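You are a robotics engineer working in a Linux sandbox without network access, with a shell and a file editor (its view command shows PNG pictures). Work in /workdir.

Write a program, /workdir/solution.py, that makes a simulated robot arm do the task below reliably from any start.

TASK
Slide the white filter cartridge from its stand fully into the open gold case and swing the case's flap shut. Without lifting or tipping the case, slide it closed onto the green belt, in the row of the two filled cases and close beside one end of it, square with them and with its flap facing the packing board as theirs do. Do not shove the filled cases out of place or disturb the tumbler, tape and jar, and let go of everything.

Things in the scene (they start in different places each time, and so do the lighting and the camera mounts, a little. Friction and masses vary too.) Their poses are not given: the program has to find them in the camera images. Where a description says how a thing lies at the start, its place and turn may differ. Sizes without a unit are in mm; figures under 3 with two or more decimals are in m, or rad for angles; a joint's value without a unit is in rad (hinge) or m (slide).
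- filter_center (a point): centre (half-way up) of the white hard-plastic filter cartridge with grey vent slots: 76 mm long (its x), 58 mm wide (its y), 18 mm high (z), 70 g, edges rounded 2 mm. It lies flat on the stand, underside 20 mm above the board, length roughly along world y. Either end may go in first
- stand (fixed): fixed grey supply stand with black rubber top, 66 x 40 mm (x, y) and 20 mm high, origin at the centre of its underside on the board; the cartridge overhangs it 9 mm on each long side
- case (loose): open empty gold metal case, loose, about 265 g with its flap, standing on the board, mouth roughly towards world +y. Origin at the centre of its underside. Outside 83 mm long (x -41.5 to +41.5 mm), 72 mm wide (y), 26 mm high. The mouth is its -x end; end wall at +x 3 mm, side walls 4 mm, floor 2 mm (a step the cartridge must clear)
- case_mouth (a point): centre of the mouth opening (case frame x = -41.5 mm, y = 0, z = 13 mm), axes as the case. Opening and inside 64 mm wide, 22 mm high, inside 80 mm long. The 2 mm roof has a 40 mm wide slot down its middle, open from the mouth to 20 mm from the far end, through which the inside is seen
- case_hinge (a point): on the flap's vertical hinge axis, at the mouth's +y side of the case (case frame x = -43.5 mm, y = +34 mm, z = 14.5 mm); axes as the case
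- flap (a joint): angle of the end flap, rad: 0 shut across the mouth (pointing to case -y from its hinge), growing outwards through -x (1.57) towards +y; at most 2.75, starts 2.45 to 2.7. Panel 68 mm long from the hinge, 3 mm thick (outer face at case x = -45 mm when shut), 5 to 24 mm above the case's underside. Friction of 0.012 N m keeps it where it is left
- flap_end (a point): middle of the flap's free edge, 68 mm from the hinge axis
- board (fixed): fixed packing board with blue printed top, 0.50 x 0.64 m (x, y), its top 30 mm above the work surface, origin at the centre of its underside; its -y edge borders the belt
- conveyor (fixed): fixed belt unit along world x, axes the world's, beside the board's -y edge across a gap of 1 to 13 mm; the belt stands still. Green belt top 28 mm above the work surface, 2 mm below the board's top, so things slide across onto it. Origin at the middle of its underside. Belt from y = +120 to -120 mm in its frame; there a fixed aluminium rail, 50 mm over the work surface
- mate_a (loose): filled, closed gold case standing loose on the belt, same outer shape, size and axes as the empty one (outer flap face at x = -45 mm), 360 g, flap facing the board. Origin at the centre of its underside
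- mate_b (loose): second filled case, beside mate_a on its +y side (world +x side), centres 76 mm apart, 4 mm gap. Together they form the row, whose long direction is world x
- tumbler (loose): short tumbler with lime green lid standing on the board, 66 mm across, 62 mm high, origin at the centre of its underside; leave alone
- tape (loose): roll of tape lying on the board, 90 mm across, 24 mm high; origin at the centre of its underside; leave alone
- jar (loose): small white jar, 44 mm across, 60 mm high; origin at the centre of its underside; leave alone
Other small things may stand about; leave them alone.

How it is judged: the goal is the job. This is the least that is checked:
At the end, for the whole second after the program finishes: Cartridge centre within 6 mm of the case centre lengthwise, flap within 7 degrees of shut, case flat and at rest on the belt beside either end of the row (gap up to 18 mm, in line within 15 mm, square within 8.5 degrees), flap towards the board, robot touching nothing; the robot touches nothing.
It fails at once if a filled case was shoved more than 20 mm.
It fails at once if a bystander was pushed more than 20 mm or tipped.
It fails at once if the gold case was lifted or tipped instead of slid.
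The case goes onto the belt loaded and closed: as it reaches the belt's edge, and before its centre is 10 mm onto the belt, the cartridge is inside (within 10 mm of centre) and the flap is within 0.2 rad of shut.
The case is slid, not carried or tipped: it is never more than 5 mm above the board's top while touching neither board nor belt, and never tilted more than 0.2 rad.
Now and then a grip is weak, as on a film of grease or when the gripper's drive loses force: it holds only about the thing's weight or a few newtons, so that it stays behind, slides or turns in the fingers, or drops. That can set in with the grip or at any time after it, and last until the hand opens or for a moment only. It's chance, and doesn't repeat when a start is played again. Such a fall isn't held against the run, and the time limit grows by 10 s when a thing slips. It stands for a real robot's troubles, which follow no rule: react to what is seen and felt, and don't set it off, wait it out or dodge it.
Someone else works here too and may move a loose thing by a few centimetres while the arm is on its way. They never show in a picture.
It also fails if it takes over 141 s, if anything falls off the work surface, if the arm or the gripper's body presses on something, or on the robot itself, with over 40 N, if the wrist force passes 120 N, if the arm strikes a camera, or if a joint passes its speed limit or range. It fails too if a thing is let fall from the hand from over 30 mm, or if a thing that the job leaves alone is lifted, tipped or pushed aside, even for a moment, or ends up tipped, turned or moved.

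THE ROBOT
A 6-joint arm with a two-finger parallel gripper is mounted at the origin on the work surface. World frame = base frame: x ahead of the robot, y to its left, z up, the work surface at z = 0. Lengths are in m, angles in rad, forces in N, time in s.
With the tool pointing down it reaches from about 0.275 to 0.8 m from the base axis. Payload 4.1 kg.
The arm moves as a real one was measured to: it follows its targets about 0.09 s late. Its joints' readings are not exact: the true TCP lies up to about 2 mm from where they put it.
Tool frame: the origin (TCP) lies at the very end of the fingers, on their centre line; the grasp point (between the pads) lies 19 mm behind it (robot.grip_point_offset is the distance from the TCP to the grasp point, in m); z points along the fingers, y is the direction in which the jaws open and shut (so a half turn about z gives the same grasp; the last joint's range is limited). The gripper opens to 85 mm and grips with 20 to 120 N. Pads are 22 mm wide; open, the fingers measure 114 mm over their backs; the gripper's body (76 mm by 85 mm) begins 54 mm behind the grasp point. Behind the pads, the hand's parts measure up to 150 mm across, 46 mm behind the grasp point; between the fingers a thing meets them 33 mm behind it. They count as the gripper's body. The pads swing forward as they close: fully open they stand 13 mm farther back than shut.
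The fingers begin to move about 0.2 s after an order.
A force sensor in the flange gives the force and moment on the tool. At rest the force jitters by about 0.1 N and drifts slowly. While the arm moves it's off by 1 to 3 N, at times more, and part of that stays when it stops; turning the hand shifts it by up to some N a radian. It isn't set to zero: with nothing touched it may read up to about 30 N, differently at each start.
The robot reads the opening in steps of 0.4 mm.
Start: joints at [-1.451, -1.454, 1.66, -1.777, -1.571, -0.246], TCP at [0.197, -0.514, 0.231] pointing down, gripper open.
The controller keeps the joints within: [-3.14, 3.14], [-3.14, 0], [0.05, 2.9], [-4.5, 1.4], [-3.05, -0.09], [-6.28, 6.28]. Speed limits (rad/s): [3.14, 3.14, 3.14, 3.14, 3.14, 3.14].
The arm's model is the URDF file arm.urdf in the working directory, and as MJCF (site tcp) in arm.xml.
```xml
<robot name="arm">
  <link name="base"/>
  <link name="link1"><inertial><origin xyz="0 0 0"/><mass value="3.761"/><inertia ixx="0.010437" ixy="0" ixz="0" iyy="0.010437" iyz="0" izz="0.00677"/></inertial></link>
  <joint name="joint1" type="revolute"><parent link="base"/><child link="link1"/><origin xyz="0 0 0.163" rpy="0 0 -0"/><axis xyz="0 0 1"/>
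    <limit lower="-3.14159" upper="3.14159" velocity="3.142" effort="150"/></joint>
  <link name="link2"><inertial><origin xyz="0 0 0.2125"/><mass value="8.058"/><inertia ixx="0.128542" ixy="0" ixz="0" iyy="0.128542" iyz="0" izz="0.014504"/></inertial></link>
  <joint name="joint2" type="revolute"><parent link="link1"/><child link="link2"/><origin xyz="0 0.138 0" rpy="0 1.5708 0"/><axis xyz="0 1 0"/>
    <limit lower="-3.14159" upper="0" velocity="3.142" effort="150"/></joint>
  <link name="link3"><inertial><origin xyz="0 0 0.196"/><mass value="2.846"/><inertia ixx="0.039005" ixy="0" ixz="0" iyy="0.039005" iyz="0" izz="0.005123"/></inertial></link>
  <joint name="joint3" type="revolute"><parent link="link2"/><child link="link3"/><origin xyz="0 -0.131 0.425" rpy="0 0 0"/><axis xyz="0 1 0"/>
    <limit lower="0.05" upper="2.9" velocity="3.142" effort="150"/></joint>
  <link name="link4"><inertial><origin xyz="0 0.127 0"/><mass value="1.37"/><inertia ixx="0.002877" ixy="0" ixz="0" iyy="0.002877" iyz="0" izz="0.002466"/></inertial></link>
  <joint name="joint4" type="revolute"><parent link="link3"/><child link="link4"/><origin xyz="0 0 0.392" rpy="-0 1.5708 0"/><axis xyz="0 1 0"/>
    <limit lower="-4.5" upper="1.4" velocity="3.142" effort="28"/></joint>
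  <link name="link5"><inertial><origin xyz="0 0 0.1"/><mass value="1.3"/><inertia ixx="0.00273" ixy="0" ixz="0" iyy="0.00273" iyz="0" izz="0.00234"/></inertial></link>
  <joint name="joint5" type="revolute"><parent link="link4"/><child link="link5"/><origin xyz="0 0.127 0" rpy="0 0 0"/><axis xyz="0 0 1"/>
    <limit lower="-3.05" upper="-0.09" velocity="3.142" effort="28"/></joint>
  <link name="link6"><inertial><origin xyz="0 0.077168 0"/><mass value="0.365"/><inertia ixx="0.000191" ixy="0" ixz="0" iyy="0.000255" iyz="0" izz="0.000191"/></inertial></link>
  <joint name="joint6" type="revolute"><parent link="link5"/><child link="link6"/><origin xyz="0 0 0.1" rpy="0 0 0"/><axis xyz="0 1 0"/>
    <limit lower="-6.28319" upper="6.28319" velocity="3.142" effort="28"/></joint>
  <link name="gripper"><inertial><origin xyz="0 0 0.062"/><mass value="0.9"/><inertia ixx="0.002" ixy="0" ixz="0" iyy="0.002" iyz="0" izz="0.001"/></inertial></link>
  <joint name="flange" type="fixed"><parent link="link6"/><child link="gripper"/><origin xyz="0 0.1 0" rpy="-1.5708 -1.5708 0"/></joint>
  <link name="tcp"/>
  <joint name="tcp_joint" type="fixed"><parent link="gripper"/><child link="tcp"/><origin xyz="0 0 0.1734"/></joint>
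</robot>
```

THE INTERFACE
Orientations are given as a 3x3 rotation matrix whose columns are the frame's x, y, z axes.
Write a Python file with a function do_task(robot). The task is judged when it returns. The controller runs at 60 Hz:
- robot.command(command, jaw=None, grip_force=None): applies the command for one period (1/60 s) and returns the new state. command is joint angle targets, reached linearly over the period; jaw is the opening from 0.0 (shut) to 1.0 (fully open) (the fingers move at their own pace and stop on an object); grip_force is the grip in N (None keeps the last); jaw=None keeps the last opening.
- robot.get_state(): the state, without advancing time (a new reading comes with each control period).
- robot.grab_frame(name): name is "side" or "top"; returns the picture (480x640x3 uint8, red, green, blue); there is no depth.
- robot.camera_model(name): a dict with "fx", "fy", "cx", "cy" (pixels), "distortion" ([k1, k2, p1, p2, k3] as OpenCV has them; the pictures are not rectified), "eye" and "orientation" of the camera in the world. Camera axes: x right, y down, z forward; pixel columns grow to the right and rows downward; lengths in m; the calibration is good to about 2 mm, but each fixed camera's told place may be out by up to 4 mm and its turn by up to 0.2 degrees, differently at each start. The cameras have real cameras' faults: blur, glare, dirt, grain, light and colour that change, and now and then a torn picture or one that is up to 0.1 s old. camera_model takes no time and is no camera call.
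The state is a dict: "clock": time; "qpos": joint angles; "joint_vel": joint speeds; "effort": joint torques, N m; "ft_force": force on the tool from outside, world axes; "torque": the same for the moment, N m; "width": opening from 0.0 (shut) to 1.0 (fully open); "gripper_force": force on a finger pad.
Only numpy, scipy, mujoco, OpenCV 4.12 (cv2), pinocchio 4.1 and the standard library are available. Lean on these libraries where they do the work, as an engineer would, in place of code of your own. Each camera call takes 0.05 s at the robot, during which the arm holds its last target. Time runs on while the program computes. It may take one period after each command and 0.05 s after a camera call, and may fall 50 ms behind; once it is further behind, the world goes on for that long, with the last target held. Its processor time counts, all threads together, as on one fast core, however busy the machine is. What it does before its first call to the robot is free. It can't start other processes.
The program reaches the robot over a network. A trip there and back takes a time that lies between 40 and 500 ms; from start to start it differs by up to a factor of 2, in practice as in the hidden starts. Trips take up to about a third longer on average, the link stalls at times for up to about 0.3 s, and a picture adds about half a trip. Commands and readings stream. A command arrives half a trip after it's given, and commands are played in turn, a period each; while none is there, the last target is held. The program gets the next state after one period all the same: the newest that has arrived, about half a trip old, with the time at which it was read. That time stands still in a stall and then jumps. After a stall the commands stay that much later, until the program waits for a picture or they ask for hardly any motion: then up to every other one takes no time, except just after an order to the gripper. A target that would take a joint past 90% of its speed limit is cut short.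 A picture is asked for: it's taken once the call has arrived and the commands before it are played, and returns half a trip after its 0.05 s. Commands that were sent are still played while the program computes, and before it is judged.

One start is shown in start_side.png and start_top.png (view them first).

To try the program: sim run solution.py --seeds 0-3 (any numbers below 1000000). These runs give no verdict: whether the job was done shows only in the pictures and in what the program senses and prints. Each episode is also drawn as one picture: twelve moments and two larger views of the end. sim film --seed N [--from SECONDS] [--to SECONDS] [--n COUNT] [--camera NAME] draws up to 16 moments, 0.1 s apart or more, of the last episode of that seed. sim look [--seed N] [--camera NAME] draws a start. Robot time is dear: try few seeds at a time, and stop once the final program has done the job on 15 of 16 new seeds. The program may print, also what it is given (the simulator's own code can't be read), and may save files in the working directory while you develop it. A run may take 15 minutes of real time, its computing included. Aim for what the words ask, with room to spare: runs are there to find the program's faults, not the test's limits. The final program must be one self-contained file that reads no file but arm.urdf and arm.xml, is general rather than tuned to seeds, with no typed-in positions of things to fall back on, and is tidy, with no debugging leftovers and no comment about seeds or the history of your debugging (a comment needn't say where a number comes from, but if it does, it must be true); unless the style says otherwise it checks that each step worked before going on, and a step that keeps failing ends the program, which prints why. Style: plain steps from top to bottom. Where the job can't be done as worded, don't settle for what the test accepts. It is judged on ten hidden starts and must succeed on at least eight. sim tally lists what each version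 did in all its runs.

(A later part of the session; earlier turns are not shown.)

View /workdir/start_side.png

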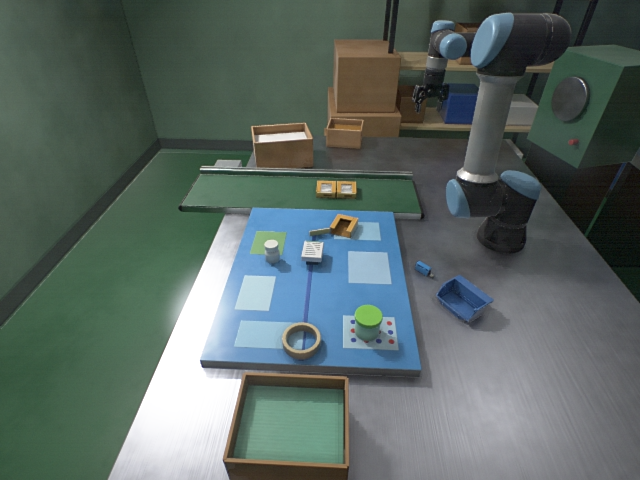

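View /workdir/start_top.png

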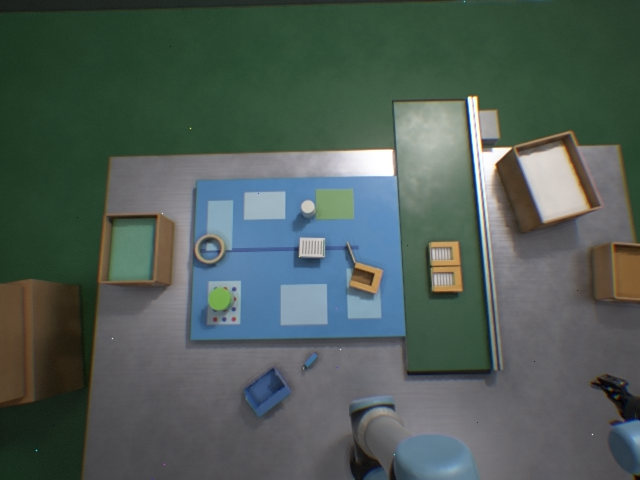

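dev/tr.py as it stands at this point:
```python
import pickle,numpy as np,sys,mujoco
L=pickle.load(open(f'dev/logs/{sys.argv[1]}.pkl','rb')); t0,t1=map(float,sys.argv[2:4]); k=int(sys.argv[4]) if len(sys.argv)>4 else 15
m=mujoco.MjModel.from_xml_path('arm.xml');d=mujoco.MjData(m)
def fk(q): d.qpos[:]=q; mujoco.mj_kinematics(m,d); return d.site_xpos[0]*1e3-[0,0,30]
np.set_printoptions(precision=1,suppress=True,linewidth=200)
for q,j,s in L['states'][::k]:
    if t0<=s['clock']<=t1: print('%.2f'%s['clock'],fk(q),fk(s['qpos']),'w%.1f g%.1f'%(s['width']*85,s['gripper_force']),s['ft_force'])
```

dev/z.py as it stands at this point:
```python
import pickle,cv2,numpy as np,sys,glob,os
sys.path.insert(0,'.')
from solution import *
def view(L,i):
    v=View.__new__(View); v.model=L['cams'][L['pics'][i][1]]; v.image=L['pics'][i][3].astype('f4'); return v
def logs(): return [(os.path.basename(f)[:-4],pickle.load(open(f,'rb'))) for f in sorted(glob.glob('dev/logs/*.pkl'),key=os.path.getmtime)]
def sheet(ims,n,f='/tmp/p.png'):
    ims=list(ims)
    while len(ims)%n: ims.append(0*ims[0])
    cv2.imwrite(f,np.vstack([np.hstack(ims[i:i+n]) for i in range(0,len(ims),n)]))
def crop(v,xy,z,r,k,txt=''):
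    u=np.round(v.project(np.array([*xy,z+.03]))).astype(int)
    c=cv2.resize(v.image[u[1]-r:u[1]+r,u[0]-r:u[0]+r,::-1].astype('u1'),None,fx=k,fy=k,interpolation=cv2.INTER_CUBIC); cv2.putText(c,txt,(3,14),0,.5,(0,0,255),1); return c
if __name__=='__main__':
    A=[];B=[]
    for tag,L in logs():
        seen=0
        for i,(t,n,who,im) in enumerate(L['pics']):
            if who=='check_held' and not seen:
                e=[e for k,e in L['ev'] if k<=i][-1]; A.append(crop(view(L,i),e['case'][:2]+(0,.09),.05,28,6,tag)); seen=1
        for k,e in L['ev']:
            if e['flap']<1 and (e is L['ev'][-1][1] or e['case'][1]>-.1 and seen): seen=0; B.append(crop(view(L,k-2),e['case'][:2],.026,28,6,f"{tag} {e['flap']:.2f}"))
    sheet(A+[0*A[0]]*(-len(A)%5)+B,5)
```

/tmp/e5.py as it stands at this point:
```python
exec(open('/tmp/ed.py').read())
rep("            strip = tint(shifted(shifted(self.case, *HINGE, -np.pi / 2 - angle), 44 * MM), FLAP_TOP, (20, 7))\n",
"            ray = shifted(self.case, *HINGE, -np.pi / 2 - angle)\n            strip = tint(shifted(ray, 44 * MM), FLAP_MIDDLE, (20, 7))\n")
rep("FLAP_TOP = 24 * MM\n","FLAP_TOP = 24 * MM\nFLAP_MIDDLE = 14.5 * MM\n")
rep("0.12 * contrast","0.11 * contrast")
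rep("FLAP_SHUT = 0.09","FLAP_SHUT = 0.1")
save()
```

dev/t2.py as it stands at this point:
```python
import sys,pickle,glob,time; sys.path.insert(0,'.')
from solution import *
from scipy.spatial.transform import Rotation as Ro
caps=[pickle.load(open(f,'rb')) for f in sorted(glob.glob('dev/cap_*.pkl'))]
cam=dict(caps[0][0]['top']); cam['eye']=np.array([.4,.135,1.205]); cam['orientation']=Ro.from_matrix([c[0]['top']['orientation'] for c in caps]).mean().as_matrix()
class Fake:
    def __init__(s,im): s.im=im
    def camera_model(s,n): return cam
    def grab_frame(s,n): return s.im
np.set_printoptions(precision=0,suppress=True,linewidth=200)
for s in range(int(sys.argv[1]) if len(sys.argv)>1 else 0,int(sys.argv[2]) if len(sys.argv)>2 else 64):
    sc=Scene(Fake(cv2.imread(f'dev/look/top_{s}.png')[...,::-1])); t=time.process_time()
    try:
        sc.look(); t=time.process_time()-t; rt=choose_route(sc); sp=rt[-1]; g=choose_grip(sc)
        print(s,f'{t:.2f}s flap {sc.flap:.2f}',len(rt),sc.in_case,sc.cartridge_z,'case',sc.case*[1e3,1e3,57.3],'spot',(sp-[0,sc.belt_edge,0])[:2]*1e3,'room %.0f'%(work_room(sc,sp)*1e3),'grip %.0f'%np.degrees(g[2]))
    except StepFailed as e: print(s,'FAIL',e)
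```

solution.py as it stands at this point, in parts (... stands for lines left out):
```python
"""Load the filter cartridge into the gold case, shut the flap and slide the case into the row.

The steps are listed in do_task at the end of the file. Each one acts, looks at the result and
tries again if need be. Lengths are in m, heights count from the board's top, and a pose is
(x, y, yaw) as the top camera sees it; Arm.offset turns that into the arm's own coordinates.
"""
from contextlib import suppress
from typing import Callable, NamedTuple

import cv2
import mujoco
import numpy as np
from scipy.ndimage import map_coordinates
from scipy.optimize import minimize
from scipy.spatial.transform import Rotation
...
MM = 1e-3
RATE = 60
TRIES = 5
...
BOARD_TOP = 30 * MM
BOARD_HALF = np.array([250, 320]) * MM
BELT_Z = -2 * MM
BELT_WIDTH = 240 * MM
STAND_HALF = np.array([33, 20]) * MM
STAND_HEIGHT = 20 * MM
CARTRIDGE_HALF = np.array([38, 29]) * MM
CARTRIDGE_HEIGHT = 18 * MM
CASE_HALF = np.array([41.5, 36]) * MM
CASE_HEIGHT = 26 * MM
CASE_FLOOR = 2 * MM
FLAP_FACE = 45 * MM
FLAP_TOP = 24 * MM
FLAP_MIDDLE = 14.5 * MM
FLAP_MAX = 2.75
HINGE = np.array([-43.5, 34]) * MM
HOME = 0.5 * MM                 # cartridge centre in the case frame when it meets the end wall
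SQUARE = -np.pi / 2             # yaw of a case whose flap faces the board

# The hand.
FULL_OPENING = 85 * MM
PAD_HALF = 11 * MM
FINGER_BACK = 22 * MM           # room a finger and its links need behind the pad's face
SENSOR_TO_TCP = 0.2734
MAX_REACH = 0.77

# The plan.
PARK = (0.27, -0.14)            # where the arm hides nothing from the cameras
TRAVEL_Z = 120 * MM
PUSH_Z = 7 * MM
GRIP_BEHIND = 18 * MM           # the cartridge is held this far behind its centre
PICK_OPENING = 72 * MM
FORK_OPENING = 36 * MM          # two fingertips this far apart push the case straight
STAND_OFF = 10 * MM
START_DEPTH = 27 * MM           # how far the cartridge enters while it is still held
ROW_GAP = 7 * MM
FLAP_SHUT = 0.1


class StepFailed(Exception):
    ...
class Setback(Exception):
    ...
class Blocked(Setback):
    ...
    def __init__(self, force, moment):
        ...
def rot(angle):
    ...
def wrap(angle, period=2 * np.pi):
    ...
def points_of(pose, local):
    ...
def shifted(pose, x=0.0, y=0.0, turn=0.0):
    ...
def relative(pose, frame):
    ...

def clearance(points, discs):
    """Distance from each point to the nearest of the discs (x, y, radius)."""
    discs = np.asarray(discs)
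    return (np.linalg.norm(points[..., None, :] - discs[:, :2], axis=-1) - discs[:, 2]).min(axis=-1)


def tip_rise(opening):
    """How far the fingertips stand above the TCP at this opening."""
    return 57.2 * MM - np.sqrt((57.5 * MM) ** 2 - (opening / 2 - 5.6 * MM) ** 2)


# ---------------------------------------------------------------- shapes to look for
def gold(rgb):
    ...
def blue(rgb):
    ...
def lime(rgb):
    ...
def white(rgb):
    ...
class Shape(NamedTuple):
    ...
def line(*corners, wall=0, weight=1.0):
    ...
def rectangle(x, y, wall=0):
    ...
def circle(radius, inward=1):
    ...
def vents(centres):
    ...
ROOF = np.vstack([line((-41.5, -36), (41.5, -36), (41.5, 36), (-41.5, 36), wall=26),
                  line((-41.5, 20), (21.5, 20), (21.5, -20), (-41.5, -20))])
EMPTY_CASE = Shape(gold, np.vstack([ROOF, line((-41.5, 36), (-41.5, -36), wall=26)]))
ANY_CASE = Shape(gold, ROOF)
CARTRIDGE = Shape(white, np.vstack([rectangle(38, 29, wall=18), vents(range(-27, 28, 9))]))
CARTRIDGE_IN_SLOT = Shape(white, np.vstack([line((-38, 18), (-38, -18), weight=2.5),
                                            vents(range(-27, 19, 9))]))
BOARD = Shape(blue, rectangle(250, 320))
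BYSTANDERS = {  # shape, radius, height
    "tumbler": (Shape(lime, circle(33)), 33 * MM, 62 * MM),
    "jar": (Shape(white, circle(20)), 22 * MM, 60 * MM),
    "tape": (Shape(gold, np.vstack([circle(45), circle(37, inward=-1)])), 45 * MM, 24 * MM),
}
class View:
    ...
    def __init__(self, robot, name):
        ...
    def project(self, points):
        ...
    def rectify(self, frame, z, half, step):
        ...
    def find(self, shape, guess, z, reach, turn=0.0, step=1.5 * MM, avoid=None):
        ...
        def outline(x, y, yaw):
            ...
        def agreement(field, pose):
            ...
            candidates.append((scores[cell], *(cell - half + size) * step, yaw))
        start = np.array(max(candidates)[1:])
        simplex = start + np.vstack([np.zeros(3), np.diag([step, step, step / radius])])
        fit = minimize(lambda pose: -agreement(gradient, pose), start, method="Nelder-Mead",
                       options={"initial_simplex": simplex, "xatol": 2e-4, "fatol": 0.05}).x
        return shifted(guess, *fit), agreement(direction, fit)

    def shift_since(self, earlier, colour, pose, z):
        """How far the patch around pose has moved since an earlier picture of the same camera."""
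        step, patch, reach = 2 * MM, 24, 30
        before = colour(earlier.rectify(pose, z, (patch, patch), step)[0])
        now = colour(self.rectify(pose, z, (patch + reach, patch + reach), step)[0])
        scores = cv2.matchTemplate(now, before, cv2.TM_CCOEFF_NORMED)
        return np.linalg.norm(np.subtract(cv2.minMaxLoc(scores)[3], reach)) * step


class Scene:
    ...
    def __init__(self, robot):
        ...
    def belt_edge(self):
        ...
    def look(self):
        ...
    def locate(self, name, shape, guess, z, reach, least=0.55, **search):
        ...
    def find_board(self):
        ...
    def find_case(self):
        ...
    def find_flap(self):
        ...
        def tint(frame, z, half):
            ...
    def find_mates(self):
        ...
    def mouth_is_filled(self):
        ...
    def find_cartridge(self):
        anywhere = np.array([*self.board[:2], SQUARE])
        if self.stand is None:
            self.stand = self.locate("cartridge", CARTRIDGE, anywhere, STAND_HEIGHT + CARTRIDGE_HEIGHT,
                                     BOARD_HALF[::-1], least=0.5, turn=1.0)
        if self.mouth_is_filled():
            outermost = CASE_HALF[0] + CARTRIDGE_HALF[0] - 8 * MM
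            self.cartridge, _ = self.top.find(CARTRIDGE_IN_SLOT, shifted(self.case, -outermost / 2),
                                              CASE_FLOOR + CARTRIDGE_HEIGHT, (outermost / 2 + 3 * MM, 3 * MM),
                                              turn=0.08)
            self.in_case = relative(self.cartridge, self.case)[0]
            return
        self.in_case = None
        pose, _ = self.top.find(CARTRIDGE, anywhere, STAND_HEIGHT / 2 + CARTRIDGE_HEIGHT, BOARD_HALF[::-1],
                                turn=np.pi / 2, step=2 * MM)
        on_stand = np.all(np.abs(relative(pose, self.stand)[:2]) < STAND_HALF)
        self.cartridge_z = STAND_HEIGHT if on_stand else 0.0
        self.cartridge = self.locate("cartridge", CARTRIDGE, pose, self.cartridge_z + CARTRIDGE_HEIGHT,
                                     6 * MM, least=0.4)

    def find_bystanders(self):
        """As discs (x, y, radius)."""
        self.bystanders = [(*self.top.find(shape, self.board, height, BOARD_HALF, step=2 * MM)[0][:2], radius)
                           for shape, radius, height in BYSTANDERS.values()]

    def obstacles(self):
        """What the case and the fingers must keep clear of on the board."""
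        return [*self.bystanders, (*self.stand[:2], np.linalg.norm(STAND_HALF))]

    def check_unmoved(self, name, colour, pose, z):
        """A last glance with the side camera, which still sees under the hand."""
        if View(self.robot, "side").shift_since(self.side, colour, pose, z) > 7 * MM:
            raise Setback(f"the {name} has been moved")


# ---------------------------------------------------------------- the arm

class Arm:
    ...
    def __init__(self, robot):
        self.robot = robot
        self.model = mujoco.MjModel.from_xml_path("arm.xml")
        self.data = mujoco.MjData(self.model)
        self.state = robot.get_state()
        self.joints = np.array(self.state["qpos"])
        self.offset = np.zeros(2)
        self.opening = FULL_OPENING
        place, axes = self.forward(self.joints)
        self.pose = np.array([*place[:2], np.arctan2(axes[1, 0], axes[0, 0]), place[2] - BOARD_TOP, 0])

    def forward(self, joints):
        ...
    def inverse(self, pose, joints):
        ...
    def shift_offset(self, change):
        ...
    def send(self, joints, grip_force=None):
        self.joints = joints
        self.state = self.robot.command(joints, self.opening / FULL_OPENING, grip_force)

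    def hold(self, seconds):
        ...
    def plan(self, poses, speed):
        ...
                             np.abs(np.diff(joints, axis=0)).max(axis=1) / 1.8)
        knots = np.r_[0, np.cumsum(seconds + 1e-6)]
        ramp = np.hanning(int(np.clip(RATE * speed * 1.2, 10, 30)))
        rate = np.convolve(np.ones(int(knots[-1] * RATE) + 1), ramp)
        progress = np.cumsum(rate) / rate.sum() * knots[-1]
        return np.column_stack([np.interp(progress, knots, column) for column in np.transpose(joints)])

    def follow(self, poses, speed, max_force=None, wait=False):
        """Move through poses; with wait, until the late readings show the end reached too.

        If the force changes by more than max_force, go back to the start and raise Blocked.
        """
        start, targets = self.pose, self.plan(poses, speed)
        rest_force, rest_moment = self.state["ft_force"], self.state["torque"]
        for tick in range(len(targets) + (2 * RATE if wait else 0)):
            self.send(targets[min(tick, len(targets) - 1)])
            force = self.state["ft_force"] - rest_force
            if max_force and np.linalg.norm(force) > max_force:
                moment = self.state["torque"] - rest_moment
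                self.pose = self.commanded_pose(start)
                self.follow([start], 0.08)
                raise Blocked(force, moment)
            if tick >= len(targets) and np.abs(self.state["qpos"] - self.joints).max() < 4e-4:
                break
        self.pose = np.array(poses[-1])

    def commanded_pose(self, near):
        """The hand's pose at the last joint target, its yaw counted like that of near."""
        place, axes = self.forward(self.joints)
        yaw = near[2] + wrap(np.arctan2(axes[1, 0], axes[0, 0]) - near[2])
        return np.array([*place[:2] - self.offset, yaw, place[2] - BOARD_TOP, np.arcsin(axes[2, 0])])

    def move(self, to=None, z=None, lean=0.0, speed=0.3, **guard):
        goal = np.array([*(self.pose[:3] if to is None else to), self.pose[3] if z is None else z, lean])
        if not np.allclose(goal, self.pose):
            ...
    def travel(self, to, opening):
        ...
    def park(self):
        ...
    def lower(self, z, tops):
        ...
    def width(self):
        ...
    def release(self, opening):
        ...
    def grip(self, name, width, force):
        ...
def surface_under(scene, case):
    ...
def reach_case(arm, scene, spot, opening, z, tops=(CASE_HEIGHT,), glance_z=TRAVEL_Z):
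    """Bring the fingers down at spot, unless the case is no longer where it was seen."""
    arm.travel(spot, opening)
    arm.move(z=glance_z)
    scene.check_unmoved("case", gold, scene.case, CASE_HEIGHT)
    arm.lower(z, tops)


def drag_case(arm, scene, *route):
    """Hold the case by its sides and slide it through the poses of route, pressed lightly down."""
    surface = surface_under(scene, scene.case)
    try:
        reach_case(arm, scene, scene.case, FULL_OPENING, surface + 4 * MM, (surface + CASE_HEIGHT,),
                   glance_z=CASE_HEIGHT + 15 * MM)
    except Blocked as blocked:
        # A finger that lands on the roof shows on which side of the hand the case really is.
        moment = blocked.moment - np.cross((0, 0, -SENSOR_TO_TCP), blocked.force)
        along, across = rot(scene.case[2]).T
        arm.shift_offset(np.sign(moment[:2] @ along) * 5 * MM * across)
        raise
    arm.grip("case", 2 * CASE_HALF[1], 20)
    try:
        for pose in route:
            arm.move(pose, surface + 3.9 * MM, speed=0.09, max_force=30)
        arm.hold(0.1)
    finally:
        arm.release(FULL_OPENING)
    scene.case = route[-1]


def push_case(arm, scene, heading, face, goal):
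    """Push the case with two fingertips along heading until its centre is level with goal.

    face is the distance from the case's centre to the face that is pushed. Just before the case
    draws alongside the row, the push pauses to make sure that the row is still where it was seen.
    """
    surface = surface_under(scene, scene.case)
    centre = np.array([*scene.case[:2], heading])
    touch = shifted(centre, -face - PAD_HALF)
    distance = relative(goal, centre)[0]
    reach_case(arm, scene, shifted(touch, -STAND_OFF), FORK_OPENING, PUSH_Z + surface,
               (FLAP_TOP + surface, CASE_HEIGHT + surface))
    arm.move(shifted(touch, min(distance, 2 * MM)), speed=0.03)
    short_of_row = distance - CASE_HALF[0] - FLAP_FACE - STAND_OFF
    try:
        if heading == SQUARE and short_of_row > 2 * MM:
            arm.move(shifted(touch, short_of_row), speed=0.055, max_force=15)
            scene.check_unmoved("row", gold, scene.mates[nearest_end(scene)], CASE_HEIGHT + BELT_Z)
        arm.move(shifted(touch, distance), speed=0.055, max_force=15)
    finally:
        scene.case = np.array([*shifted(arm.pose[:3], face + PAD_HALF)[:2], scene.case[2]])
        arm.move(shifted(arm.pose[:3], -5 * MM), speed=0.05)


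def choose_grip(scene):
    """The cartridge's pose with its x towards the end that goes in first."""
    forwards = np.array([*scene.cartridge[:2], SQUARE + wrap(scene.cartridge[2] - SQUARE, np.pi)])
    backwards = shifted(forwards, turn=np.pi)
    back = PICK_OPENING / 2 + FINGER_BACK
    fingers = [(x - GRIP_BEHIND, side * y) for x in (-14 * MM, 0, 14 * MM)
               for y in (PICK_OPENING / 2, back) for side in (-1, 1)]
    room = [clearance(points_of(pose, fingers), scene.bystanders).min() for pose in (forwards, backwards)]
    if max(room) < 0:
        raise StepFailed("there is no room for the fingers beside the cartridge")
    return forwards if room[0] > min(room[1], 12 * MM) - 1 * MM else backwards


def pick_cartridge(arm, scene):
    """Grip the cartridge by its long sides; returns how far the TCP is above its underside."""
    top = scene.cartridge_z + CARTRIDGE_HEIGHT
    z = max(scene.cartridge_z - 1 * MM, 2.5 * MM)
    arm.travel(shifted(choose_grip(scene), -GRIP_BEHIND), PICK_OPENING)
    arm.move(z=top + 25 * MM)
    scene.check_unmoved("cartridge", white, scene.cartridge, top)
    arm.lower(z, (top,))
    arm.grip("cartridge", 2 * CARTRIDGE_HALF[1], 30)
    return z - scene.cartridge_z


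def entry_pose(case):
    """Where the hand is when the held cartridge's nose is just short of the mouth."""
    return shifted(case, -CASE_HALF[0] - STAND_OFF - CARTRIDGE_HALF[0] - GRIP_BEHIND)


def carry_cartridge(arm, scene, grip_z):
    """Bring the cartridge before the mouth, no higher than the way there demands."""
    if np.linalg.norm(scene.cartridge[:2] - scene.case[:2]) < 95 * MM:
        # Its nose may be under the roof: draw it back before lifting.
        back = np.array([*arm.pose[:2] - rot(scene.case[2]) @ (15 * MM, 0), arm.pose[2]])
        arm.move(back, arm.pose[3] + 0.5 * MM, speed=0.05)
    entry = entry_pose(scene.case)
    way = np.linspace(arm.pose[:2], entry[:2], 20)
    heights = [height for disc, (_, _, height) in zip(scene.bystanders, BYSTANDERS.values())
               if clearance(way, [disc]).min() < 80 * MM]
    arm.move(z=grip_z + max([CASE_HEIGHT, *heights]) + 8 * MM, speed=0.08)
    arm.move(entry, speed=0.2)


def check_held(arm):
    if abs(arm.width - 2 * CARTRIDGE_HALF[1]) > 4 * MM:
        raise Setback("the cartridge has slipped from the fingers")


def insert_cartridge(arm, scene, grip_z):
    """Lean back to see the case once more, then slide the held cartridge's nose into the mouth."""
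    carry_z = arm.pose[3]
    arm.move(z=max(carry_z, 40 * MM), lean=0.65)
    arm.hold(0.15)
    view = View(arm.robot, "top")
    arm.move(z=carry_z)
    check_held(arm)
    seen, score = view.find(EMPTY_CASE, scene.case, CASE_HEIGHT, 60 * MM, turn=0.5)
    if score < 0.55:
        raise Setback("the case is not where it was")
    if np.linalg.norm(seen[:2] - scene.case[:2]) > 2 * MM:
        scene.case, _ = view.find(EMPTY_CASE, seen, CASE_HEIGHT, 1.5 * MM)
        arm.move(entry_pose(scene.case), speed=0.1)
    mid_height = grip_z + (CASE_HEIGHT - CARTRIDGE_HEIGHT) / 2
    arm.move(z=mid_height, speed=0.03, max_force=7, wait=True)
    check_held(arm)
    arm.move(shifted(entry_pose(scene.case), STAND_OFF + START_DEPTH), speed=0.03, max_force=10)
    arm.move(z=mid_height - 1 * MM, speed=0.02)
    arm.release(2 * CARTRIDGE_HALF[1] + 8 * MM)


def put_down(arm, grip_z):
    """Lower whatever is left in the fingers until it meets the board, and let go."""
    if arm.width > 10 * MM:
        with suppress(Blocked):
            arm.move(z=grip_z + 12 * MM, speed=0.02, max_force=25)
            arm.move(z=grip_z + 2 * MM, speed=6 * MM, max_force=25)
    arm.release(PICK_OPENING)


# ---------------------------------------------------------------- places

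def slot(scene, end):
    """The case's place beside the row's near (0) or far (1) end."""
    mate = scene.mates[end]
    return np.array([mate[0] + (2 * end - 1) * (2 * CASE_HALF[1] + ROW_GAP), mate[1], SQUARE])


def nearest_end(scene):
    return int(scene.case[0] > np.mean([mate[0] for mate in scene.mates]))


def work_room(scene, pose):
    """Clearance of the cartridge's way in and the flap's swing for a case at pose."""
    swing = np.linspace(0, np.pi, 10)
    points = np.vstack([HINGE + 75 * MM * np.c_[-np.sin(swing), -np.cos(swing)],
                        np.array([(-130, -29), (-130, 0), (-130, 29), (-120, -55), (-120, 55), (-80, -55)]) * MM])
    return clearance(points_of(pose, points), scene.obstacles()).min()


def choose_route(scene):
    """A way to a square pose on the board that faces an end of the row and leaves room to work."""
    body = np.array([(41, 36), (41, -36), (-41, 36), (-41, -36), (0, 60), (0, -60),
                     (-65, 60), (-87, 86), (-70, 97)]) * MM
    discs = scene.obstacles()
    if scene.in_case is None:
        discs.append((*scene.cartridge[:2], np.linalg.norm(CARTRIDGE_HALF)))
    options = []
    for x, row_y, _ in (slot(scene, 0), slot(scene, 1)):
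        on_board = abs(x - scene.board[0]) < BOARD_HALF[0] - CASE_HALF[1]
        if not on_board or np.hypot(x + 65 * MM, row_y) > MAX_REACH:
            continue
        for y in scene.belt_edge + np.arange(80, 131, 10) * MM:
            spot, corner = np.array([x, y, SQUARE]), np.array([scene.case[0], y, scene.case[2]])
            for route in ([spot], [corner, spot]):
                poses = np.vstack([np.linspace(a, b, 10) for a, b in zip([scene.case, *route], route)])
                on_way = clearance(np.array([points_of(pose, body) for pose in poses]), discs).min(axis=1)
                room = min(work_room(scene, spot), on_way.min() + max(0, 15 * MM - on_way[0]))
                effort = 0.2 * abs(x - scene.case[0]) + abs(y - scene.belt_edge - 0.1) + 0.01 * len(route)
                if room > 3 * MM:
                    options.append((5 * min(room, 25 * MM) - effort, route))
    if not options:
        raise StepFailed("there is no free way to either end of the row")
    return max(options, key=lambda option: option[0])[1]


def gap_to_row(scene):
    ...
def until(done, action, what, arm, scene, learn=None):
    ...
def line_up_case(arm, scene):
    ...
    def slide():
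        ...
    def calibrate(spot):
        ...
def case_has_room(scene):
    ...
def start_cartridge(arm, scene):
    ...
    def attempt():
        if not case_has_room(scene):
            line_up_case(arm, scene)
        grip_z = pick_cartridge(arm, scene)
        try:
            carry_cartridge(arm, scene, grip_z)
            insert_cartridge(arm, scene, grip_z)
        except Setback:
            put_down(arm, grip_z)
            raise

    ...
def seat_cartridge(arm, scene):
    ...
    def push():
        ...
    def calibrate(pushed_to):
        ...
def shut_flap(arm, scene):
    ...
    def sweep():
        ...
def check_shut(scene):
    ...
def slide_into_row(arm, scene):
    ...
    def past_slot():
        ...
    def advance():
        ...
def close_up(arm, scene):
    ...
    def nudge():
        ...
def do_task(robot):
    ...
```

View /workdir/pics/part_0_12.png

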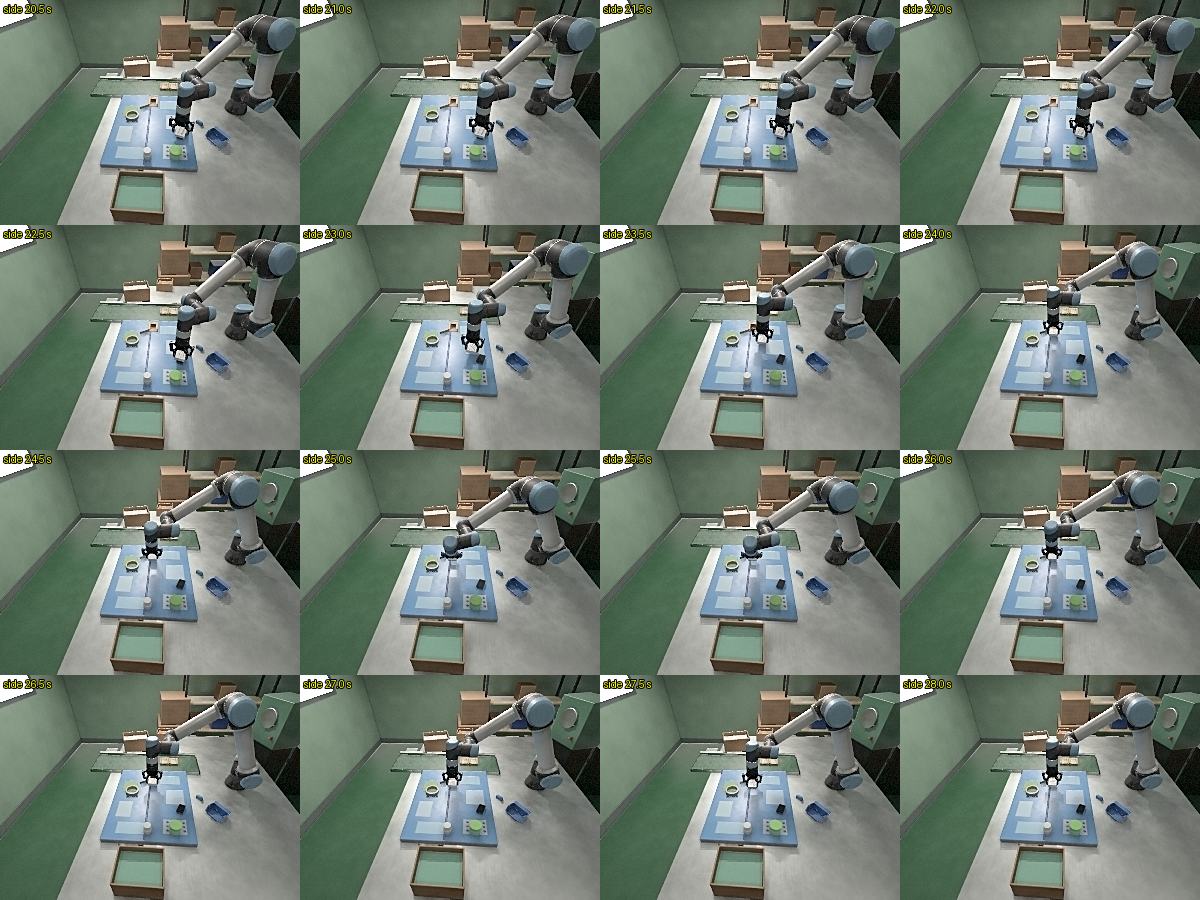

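```bash
cd /workdir; python3 dev/tr.py 4077666 22.2 22.45 1; cat > dev/t5.py <<'E'
import sys; sys.path.insert(0,'dev')
from z import *
for tag,L in logs()[-int(sys.argv[1]):]:
    out=[];last=None
    for q,j,s in L['states']:
        if j==0 and 50<s['width']*85<72 and (s['gripper_force']>0 or last):
            g=s['gripper_force']
            if last is None or abs(g-last)>2.5: out.append(('| ' if last is None else '')+'%.2f:%.0f'%(s['clock'],g)); last=g
        elif j>0: last=None
    print(tag,*out)
E
python3 dev/t5.py 20
```

```text
22.21 [445.3 311.7  33. ] [427.9 333.8  20.5] w56.8 g32.4 [ 1.5  7.4 -2.8]
22.23 [447.3 309.1  33. ] [427.8 333.8  21.3] w56.8 g32.4 [ 1.8  7.5 -2.8]
22.23 [449.4 306.5  33. ] [427.8 333.8  21.3] w56.8 g32.4 [ 1.8  7.5 -2.8]
22.24 [451.4 303.9  33. ] [427.8 333.8  22.2] w56.8 g32.4 [ 1.7  8.3 -2.5]
22.26 [453.4 301.3  33. ] [427.9 333.8  23.3] w56.8 g32.4 [ 2.3  7.5 -3. ]
22.27 [455.5 298.7  33. ] [427.9 333.8  24.4] w56.8 g32.4 [ 1.7  8.1 -2.8]
22.29 [457.5 296.1  33. ] [427.9 333.8  25.6] w56.8 g32.4 [ 2.1  7.4 -3.6]
22.31 [459.5 293.5  33. ] [427.9 333.8  26.8] w57.6 g15.6 [ 0.8  7.5 -2.7]
22.32 [461.6 290.9  33. ] [428.  333.8  28. ] w57.6 g11.2 [ 1.4  7.2 -2.3]
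22.34 [463.6 288.3  33. ] [428.  333.9  29.2] w57.6 g5.4 [ 0.9  7.1 -1. ]
22.37 [465.6 285.6  33. ] [428.1 333.9  30.6] w57.6 g5.0 [ 1.7  7.7 -1.4]
22.38 [467.6 283.1  33. ] [428.1 333.9  31.4] w56.8 g39.1 [ 2.   7.8 -2. ]
22.40 [469.7 280.5  33. ] [428.2 333.9  32. ] w56.8 g39.0 [ 2.1  7.8 -1.9]
22.42 [471.7 277.8  33. ] [428.2 333.9  32.4] w56.8 g39.0 [ 2.5  7.8 -2.1]
22.43 [473.7 275.2  33. ] [428.2 333.9  32.7] w56.8 g39.0 [ 2.4  7.4 -2. ]
22.45 [475.8 272.6  33. ] [428.2 333.9  32.8] w56.8 g39.0 [ 2.6  7.3 -2. ]
3880938 | 8.98:1 9.03:22 | 23.71:36 23.73:43 | 43.27:33 43.28:44
3971327 | 8.49:3 8.51:24 | 20.31:1 20.34:33
3886120 | 7.85:1 7.87:22 | 18.93:1 18.96:30 18.98:34 | 58.81:4 58.83:24
3979494 | 13.59:1 13.60:21 14.43:23 | 26.02:2 26.04:33
4110427 | 13.95:1 13.97:23 | 25.69:1 25.71:33 | 42.77:29 42.78:32 | 59.13:32 | 75.56:32 | 92.03:32
4069916 | 14.79:0 14.81:24 | 27.26:1 27.28:31
4191526 | 15.67:20 | 27.49:2 27.51:34
3950341 | 8.00:3 8.02:24 | 18.73:0 18.75:33
4236327 | 7.95:3 7.97:23 | 19.21:1 19.23:33
4077666 | 8.75:21 8.80:24 | 21.47:32 22.31:16 22.32:11 22.34:5 22.38:39 | 41.61:30 41.62:34
3961439 | 15.86:1 15.88:24 | 27.59:1 27.69:33 | 70.52:0 70.53:23
```

```bash
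cd /workdir; cat > /tmp/e6.py <<'E'
exec(open('/tmp/ed.py').read())
rep("from contextlib import suppress","from contextlib import contextmanager, suppress")
rep('''def tip_rise(''','''def footprint(pose, half):
    """A rectangle as a mesh of discs (x, y, 0)."""
    mesh = np.meshgrid(*(np.linspace(-h, h, int(2 * h / (5 * MM)) + 2) for h in half))
    points = points_of(pose, np.stack(mesh, axis=-1).reshape(-1, 2))
    return np.c_[points, np.zeros(len(points))]


def tip_rise(''')
func('shift_since','''
    def shift_since(self, earlier, colour, pose, z, half):
        """How far the patch around pose has moved since an earlier picture of the same camera."""
        step, reach = 2 * MM, 25
        patch = np.round(np.add(half, 10 * MM) / step).astype(int)
        before = colour(earlier.rectify(pose, z, patch, step)[0])
        now = colour(self.rectify(pose, z, patch + reach, step)[0])
        scores = cv2.matchTemplate(now, before, cv2.TM_CCOEFF_NORMED)
        return np.linalg.norm(np.subtract(cv2.minMaxLoc(scores)[3], reach)) * step
''','    ')
func('check_unmoved','''
    def check_unmoved(self, name, colour, pose, z, half):
        """A last glance with the side camera, which still sees under the hand."""
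        if View(self.robot, "side").shift_since(self.side, colour, pose, z, half) > 7 * MM:
            raise Setback(f"the {name} has been moved")
''','    ')
func('obstacles','''
    def obstacles(self):
        """Discs that the case and the fingers must keep clear of."""
        on_stand = self.in_case is None and self.cartridge_z > 0
        cartridge = [footprint(self.cartridge, CARTRIDGE_HALF)] if on_stand else []
        return np.vstack([self.bystanders, footprint(self.stand, STAND_HALF), *cartridge])
''','    ')
rep('''    if scene.in_case is None:
        discs.append((*scene.cartridge[:2], np.linalg.norm(CARTRIDGE_HALF)))
''','')
rep('''    body = np.array([(41, 36), (41, -36), (-41, 36), (-41, -36), (0, 60), (0, -60),
                     (-65, 60), (-87, 86), (-70, 97)]) * MM
''','''    body = np.array([(41, 36), (41, 0), (41, -36), (-41, 36), (-41, 0), (-41, -36),     # case
                     (0, 60), (0, -60), (-65, 60), (-87, 86), (-70, 97)]) * MM          # fingers, flap
''')
rep("< STAND_HALF)\n","< STAND_HALF - 4 * MM)\n")
rep('scene.case, CASE_HEIGHT)\n    arm.lower','scene.case, CASE_HEIGHT, CASE_HALF)\n    arm.lower')
rep('''            scene.check_unmoved("row", gold, scene.mates[nearest_end(scene)], CASE_HEIGHT + BELT_Z)''',
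'''            scene.check_unmoved("row", gold, np.mean(scene.mates, axis=0), CASE_HEIGHT + BELT_Z, CASE_HALF * (1, 2))''')
rep('''        self.opening = FULL_OPENING
''','''        self.opening = FULL_OPENING
        self.weakest_grip = 0.0
''')
rep('''self.opening / FULL_OPENING, grip_force)
''','''self.opening / FULL_OPENING, grip_force)
        self.weakest_grip = min(self.weakest_grip, self.state["gripper_force"])
''')
func('follow','''
    def follow(self, poses, speed, max_force=None, wait=False):
        """Move through poses; with wait, until the late readings show the end reached too.

        If the force changes by more than max_force, go back to the start and raise Blocked.
        """
        start, start_joints, targets = self.pose, self.joints, self.plan(poses, speed)
        nearest, at_start = np.inf, self.state
        for tick in range(len(targets) + (2 * RATE if wait else 0)):
            from_start = np.abs(self.state["qpos"] - start_joints).max()
            if from_start < nearest:        # the readings are still catching up with the start
                nearest, at_start = from_start, self.state
            force = self.state["ft_force"] - at_start["ft_force"]
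            if max_force and np.linalg.norm(force) > max_force:
                moment = self.state["torque"] - at_start["torque"]
                self.pose = self.commanded_pose(start)
                self.follow([start], 0.08)
                raise Blocked(force, moment)
            if tick >= len(targets) and np.abs(self.state["qpos"] - self.joints).max() < 4e-4:
                break
            self.send(targets[min(tick, len(targets) - 1)])
        self.pose = np.array(poses[-1])
''','    ')
func('grip','''
    def holds(self, width):
        return abs(self.width - width) < 3 * MM and self.state["gripper_force"] > FIRM_GRIP

    def grip(self, name, width, force):
        """Close until the fingers have stopped, and check that they hold something this wide."""
        released, self.opening, still = self.opening, 0.0, 0
        for _ in range(2 * RATE):
            clock, before = self.state["clock"], self.width
            self.send(self.joints, force)
            if self.state["clock"] > clock:
                still = still + 1 if abs(self.width - before) < 0.3 * MM else 0
            if still >= 8 and self.width < released - 2 * MM:
                break
        self.weakest_grip = self.state["gripper_force"]
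        if not self.holds(width):
            self.release(released)
            raise Setback(f"the fingers have no firm hold of the {name}")
''','    ')
rep("MAX_REACH = 0.77","FIRM_GRIP = 12.0\nMAX_REACH = 0.77")
rep('''            arm.move(pose, surface + 3.9 * MM, speed=0.09, max_force=30)
        arm.hold(0.1)
    finally:
        arm.release(FULL_OPENING)
    scene.case = route[-1]
''','''            arm.move(pose, surface + 3.9 * MM, speed=0.09, max_force=30, wait=pose is route[-1])
        if not arm.holds(2 * CASE_HALF[1]):
            raise Setback("the grip on the case has gone weak")
    finally:
        scene.case = arm.pose[:3].copy()
        arm.release(FULL_OPENING)
''')
a=s.index("def choose_grip"); b=s.index("def insert_cartridge")
s=s[:a]+'''def choose_grip(scene):
    """The cartridge's pose with its x towards the end to go in first; None if it cannot be gripped."""
    forwards, backwards = (np.array([*scene.cartridge[:2], SQUARE + wrap(yaw - SQUARE)])
                           for yaw in SQUARE + wrap(scene.cartridge[2] - SQUARE, np.pi) + np.array([0, np.pi]))
    low = np.empty((0, 3))
    if scene.cartridge_z == 0:
        stand = footprint(scene.stand, STAND_HALF)
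        if clearance(footprint(scene.cartridge, CARTRIDGE_HALF - 7 * MM)[:, :2], stand).min() < 4 * MM:
            return None     # it leans on the stand
        low = np.vstack([stand, footprint(scene.case, CASE_HALF)])
    discs = np.vstack([scene.bystanders, low])
    room = [clearance(points_of(shifted(pose, -GRIP_BEHIND), FINGERS), discs).min()
            for pose in (forwards, backwards)]
    if max(room) < 4 * MM:
        return None
    return forwards if room[0] > min(room[1], 12 * MM) - 1 * MM else backwards


def free_cartridge(arm, scene):
    """Push a fallen cartridge lengthwise to where the fingers fit beside it."""
    stand = footprint(scene.stand, STAND_HALF)
    others = np.vstack([scene.bystanders, footprint(scene.case, CASE_HALF)])
    behind = CARTRIDGE_HALF[0] + PAD_HALF
    options = []
    for yaw in scene.cartridge[2] + np.array([0, np.pi]):
        pose = np.array([*scene.cartridge[:2], SQUARE + wrap(yaw - SQUARE)])
        stand_along = relative(scene.stand, pose)[0]
        distance = np.clip(stand_along + 85 * MM, 30 * MM, 100 * MM)
        lane = footprint(shifted(pose, distance / 2 - 15 * MM), CARTRIDGE_HALF + (distance / 2 + 20 * MM, 0))
        if stand_along < 15 * MM and clearance(lane[:, :2], others).min() > 5 * MM:
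            options.append((stand_along, distance, pose))
    if scene.cartridge_z > 0 or not options:
        raise StepFailed("there is no room for the fingers beside the cartridge")
    _, distance, pose = min(options, key=lambda option: option[0])
    start, end = shifted(pose, -behind - STAND_OFF), shifted(pose, distance - behind)
    over_stand = clearance(np.linspace(start, end, 20)[:, :2], stand).min() < 20 * MM
    z = STAND_HEIGHT + 4 * MM if over_stand else PUSH_Z
    arm.travel(start, 0.0)
    arm.lower(z, (max(z, CARTRIDGE_HEIGHT) + 3 * MM, STAND_HEIGHT + CARTRIDGE_HEIGHT))
    arm.move(end, speed=0.04, max_force=10)
    arm.move(shifted(end, -5 * MM), speed=0.05)


def pick_cartridge(arm, scene, pose):
    """Grip the cartridge by its long sides; returns how far the TCP is above its underside."""
    top = scene.cartridge_z + CARTRIDGE_HEIGHT
    z = max(scene.cartridge_z - 1 * MM, 2.5 * MM)
    arm.travel(shifted(pose, -GRIP_BEHIND), PICK_OPENING)
    arm.move(z=top + 25 * MM)
    scene.check_unmoved("cartridge", white, scene.cartridge, top, CARTRIDGE_HALF)
    arm.lower(z, (top, max(top, CASE_HEIGHT)))
    arm.grip("cartridge", 2 * CARTRIDGE_HALF[1], 30)
    return z - scene.cartridge_z


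def check_held(arm):
    """Even a moment of weak grip lets the cartridge's nose sink."""
    if not arm.holds(2 * CARTRIDGE_HALF[1]) or arm.weakest_grip < FIRM_GRIP:
        raise Setback("the cartridge has slipped")


@contextmanager
def put_down_on_setback(arm, resting_z):
    """If anything goes wrong, lower what is left in the fingers until it rests, and let go."""
    try:
        yield
    except Setback:
        if arm.width > 10 * MM:
            with suppress(Blocked):
                arm.move(z=min(arm.pose[3], resting_z + 12 * MM), speed=0.02, max_force=25)
                arm.move(z=resting_z + 1.5 * MM, speed=6 * MM, max_force=25)
        arm.release(PICK_OPENING)
        raise


def entry_pose(case):
    """Where the hand is when the held cartridge's nose is just short of the mouth."""
    return shifted(case, -CASE_HALF[0] - STAND_OFF - CARTRIDGE_HALF[0] - GRIP_BEHIND)


def lift_cartridge(arm, scene, grip_z):
    """Lift no higher than the way to the case demands."""
    if np.linalg.norm(scene.cartridge[:2] - scene.case[:2]) < 86 * MM:
        # Its nose may be under the roof: draw it back first.
        back = np.array([*arm.pose[:2] - rot(scene.case[2]) @ (15 * MM, 0), arm.pose[2]])
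        arm.move(back, arm.pose[3] + 0.5 * MM, speed=0.05)
    load = np.vstack([FINGERS, footprint(np.array([GRIP_BEHIND, 0, 0]), CARTRIDGE_HALF)[:, :2]])
    way = np.vstack([points_of(pose, load) for pose in np.linspace(arm.pose[:3], entry_pose(scene.case), 30)])
    heights = [height for disc, (_, _, height) in zip(scene.bystanders, BYSTANDERS.values())
               if clearance(way, [disc]).min() < 10 * MM]
    arm.move(z=grip_z + max([CASE_HEIGHT, *heights]) + 8 * MM, speed=0.08, wait=True)
    check_held(arm)


'''+s[b:]
s=re.sub(r'def put_down\(.*?\n\n\n','',s,flags=re.S)
rep('''FINGER_BACK = 22 * MM           # room a finger and its links need behind the pad's face
''','')
rep('''FORK_OPENING =''','''FINGERS = np.array([(x, side * y) for x in (-14, 0, 14) for y in (36, 47, 58)    # room they need when picking
                    for side in (-1, 1)]) * MM
FORK_OPENING =''')
rep('''        grip_z = pick_cartridge(arm, scene)
        try:
            carry_cartridge(arm, scene, grip_z)
            insert_cartridge(arm, scene, grip_z)
        except Setback:
            put_down(arm, grip_z)
            raise
''','''        pose = choose_grip(scene)
        if pose is None:
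            free_cartridge(arm, scene)
            return
        grip_z = pick_cartridge(arm, scene, pose)
        with put_down_on_setback(arm, scene.cartridge_z + grip_z):
            lift_cartridge(arm, scene, grip_z)
        with put_down_on_setback(arm, grip_z):
            arm.move(entry_pose(scene.case), speed=0.2)
            insert_cartridge(arm, scene, grip_z)
''')
rep("scene.case[:2]) > 2 * MM:","scene.case[:2]) > 6 * MM:")
rep("TRIES = 5","TRIES = 6")
save()
E
python3 /tmp/e6.py; cat > dev/t6.py <<'E'
import sys; sys.path.insert(0,'dev')
from z import *
for tag,L in logs():
    out=[]
    for i,p in enumerate(L['pics']):
        if p[2]!='check_unmoved': continue
        k,e=[(k,e) for k,e in L['ev'] if k<=i][-1]; v,r=view(L,i),view(L,k-1)
        if i-k==1 and e['flap']<1: out.append('row%.0f'%(1e3*v.shift_since(r,gold,np.mean(e['mates'],0),.024,CASE_HALF*(1,2))))
        elif e['in_case'] is None and abs(e['case'][2]-SQUARE)<.02: out.append('cart%.0f'%(1e3*v.shift_since(r,white,e['cartridge'],e['cartridge_z']+.018,CARTRIDGE_HALF)))
        else: out.append('case%.0f'%(1e3*v.shift_since(r,gold,e['case'],.026,CASE_HALF)))
    print(tag,*out)
E
python3 dev/t6.py; sed -i 's/t=time.process_time()-t; rt=choose_route(sc);/t=time.process_time(); rt=choose_route(sc); t=time.process_time()-t;/' dev/t2.py; python3 dev/t2.py | awk '{print $1,$2,$5,$(NF-5),$(NF-4),$(NF-2),$NF}' | paste - - - -
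```

```text
3880938 case0 cart2 cart2 case0 case0 case0 case0 case0
3971327 case0 cart2 case2 case0 case0 row2
3886120 case0 cart2 case0 case2 case3 case0 row3
3979494 case18 case0 cart0 case0 case0 case0 row2 case0
4110427 case26 case0 cart0 cart0 cart0 cart0 cart0
4069916 case34 case0 cart0 case0 case0 case0 case0 case0 case0
4191526 case16 case0 cart0 case0 case0 case0 row0
3950341 case0 cart0 case2 case2 case2 row0
4236327 case0 cart0 case0 case0 case0 row2
4077666 case0 cart0 cart0 case0 case0 case0 row3
3961439 case22 case0 cart2 case0 case0 case0 case0 row2 case0
0 0.03s 1 [561. 100.] 107 -95	1 0.03s 1 [570. 100.] 68 -97	2 0.03s 1 [575. 100.] 124 -106	3 0.03s 1 [482. 100.] 208 -86
4 0.03s 1 [565. 100.] 69 -98	5 0.06s 1 [639. 100.] 41 -130	6 0.06s 1 [405. 100.] 67 -119	7 0.03s 1 [606. 100.] 23 -80
8 0.03s 1 [515. 100.] 166 -65	9 0.03s 1 [527. 100.] 59 -64	10 0.03s 1 [604. 100.] 81 -91	11 0.03s 1 [564. 100.] 57 -77
12 0.03s 1 [600. 100.] 38 -108	13 0.05s 1 [399. 100.] 183 -85	14 0.03s 1 [555. 100.] 141 -82	15 0.03s 1 [575. 100.] 88 -76
16 0.06s 1 [406. 100.] 154 -96	17 0.06s 1 [414. 100.] 238 -115	18 0.03s 1 [590. 100.] 95 -83	19 0.03s 1 [563. 100.] 68 -72
20 0.03s 1 [466. 100.] 168 -121	21 0.03s 1 [572. 80.] 11 -110	22 0.03s 1 [496. 100.] 63 -58	23 0.03s 1 [595. 100.] 56 -64
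24 0.03s 1 [440. 100.] 188 -97	25 0.03s 1 [447. 100.] 153 -78	26 0.03s 1 [504. 100.] 147 -66	27 0.06s 2 [654. 90.] 27 -100
28 0.03s 1 [547. 100.] 97 -126	29 0.05s 2 [633. 90.] 24 -42	30 0.03s 1 [474. 100.] 155 -72	31 0.05s 1 [424. 100.] 106 -96
32 0.05s 1 [431. 100.] 99 -92	33 0.03s 1 [633. 100.] 61 -262	34 0.03s 1 [481. 100.] 26 -88	35 0.03s 1 [568. 100.] 63 -99
36 0.05s 1 [425. 100.] 203 -70	37 0.03s 1 [502. 100.] 97 -122	38 0.03s 1 [499. 100.] 184 -73	39 0.05s 1 [642. 100.] 56 -88
40 0.03s 1 [566. 100.] 101 -111	41 0.03s 1 [551. 100.] 114 -119	42 0.03s 1 [506. 100.] 67 -72	43 0.03s 1 [540. 100.] 144 -96
44 0.02s 1 [578. 100.] 72 82	45 0.03s 1 [538. 100.] 109 -97	46 0.03s 1 [509. 100.] 104 -113	47 0.03s 1 [605. 100.] 61 -127
48 0.03s 1 [504. 100.] 143 -116	49 0.03s 1 [490. 100.] 61 -122	50 0.03s 1 [580. 100.] 69 -62	51 0.03s 1 [600. 100.] 71 -78
52 0.02s 1 [550. 100.] 75 -95	53 0.03s 1 [589. 100.] 62 -100	54 0.03s 1 [486. 100.] 168 -80	55 0.03s 1 [629. 100.] 64 -109
56 0.03s 1 [528. 100.] 146 -71	57 0.06s 1 [651. 100.] 71 -101	58 0.03s 1 [590. 100.] 82 -93	59 0.05s 2 [649. 100.] 23 -116
60 0.03s 1 [588. 100.] 83 -93	61 0.03s 1 [498. 100.] 165 -101	62 0.06s 1 [638. 100.] 32 -70	63 0.03s 1 [463. 100.] 158 -64
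```

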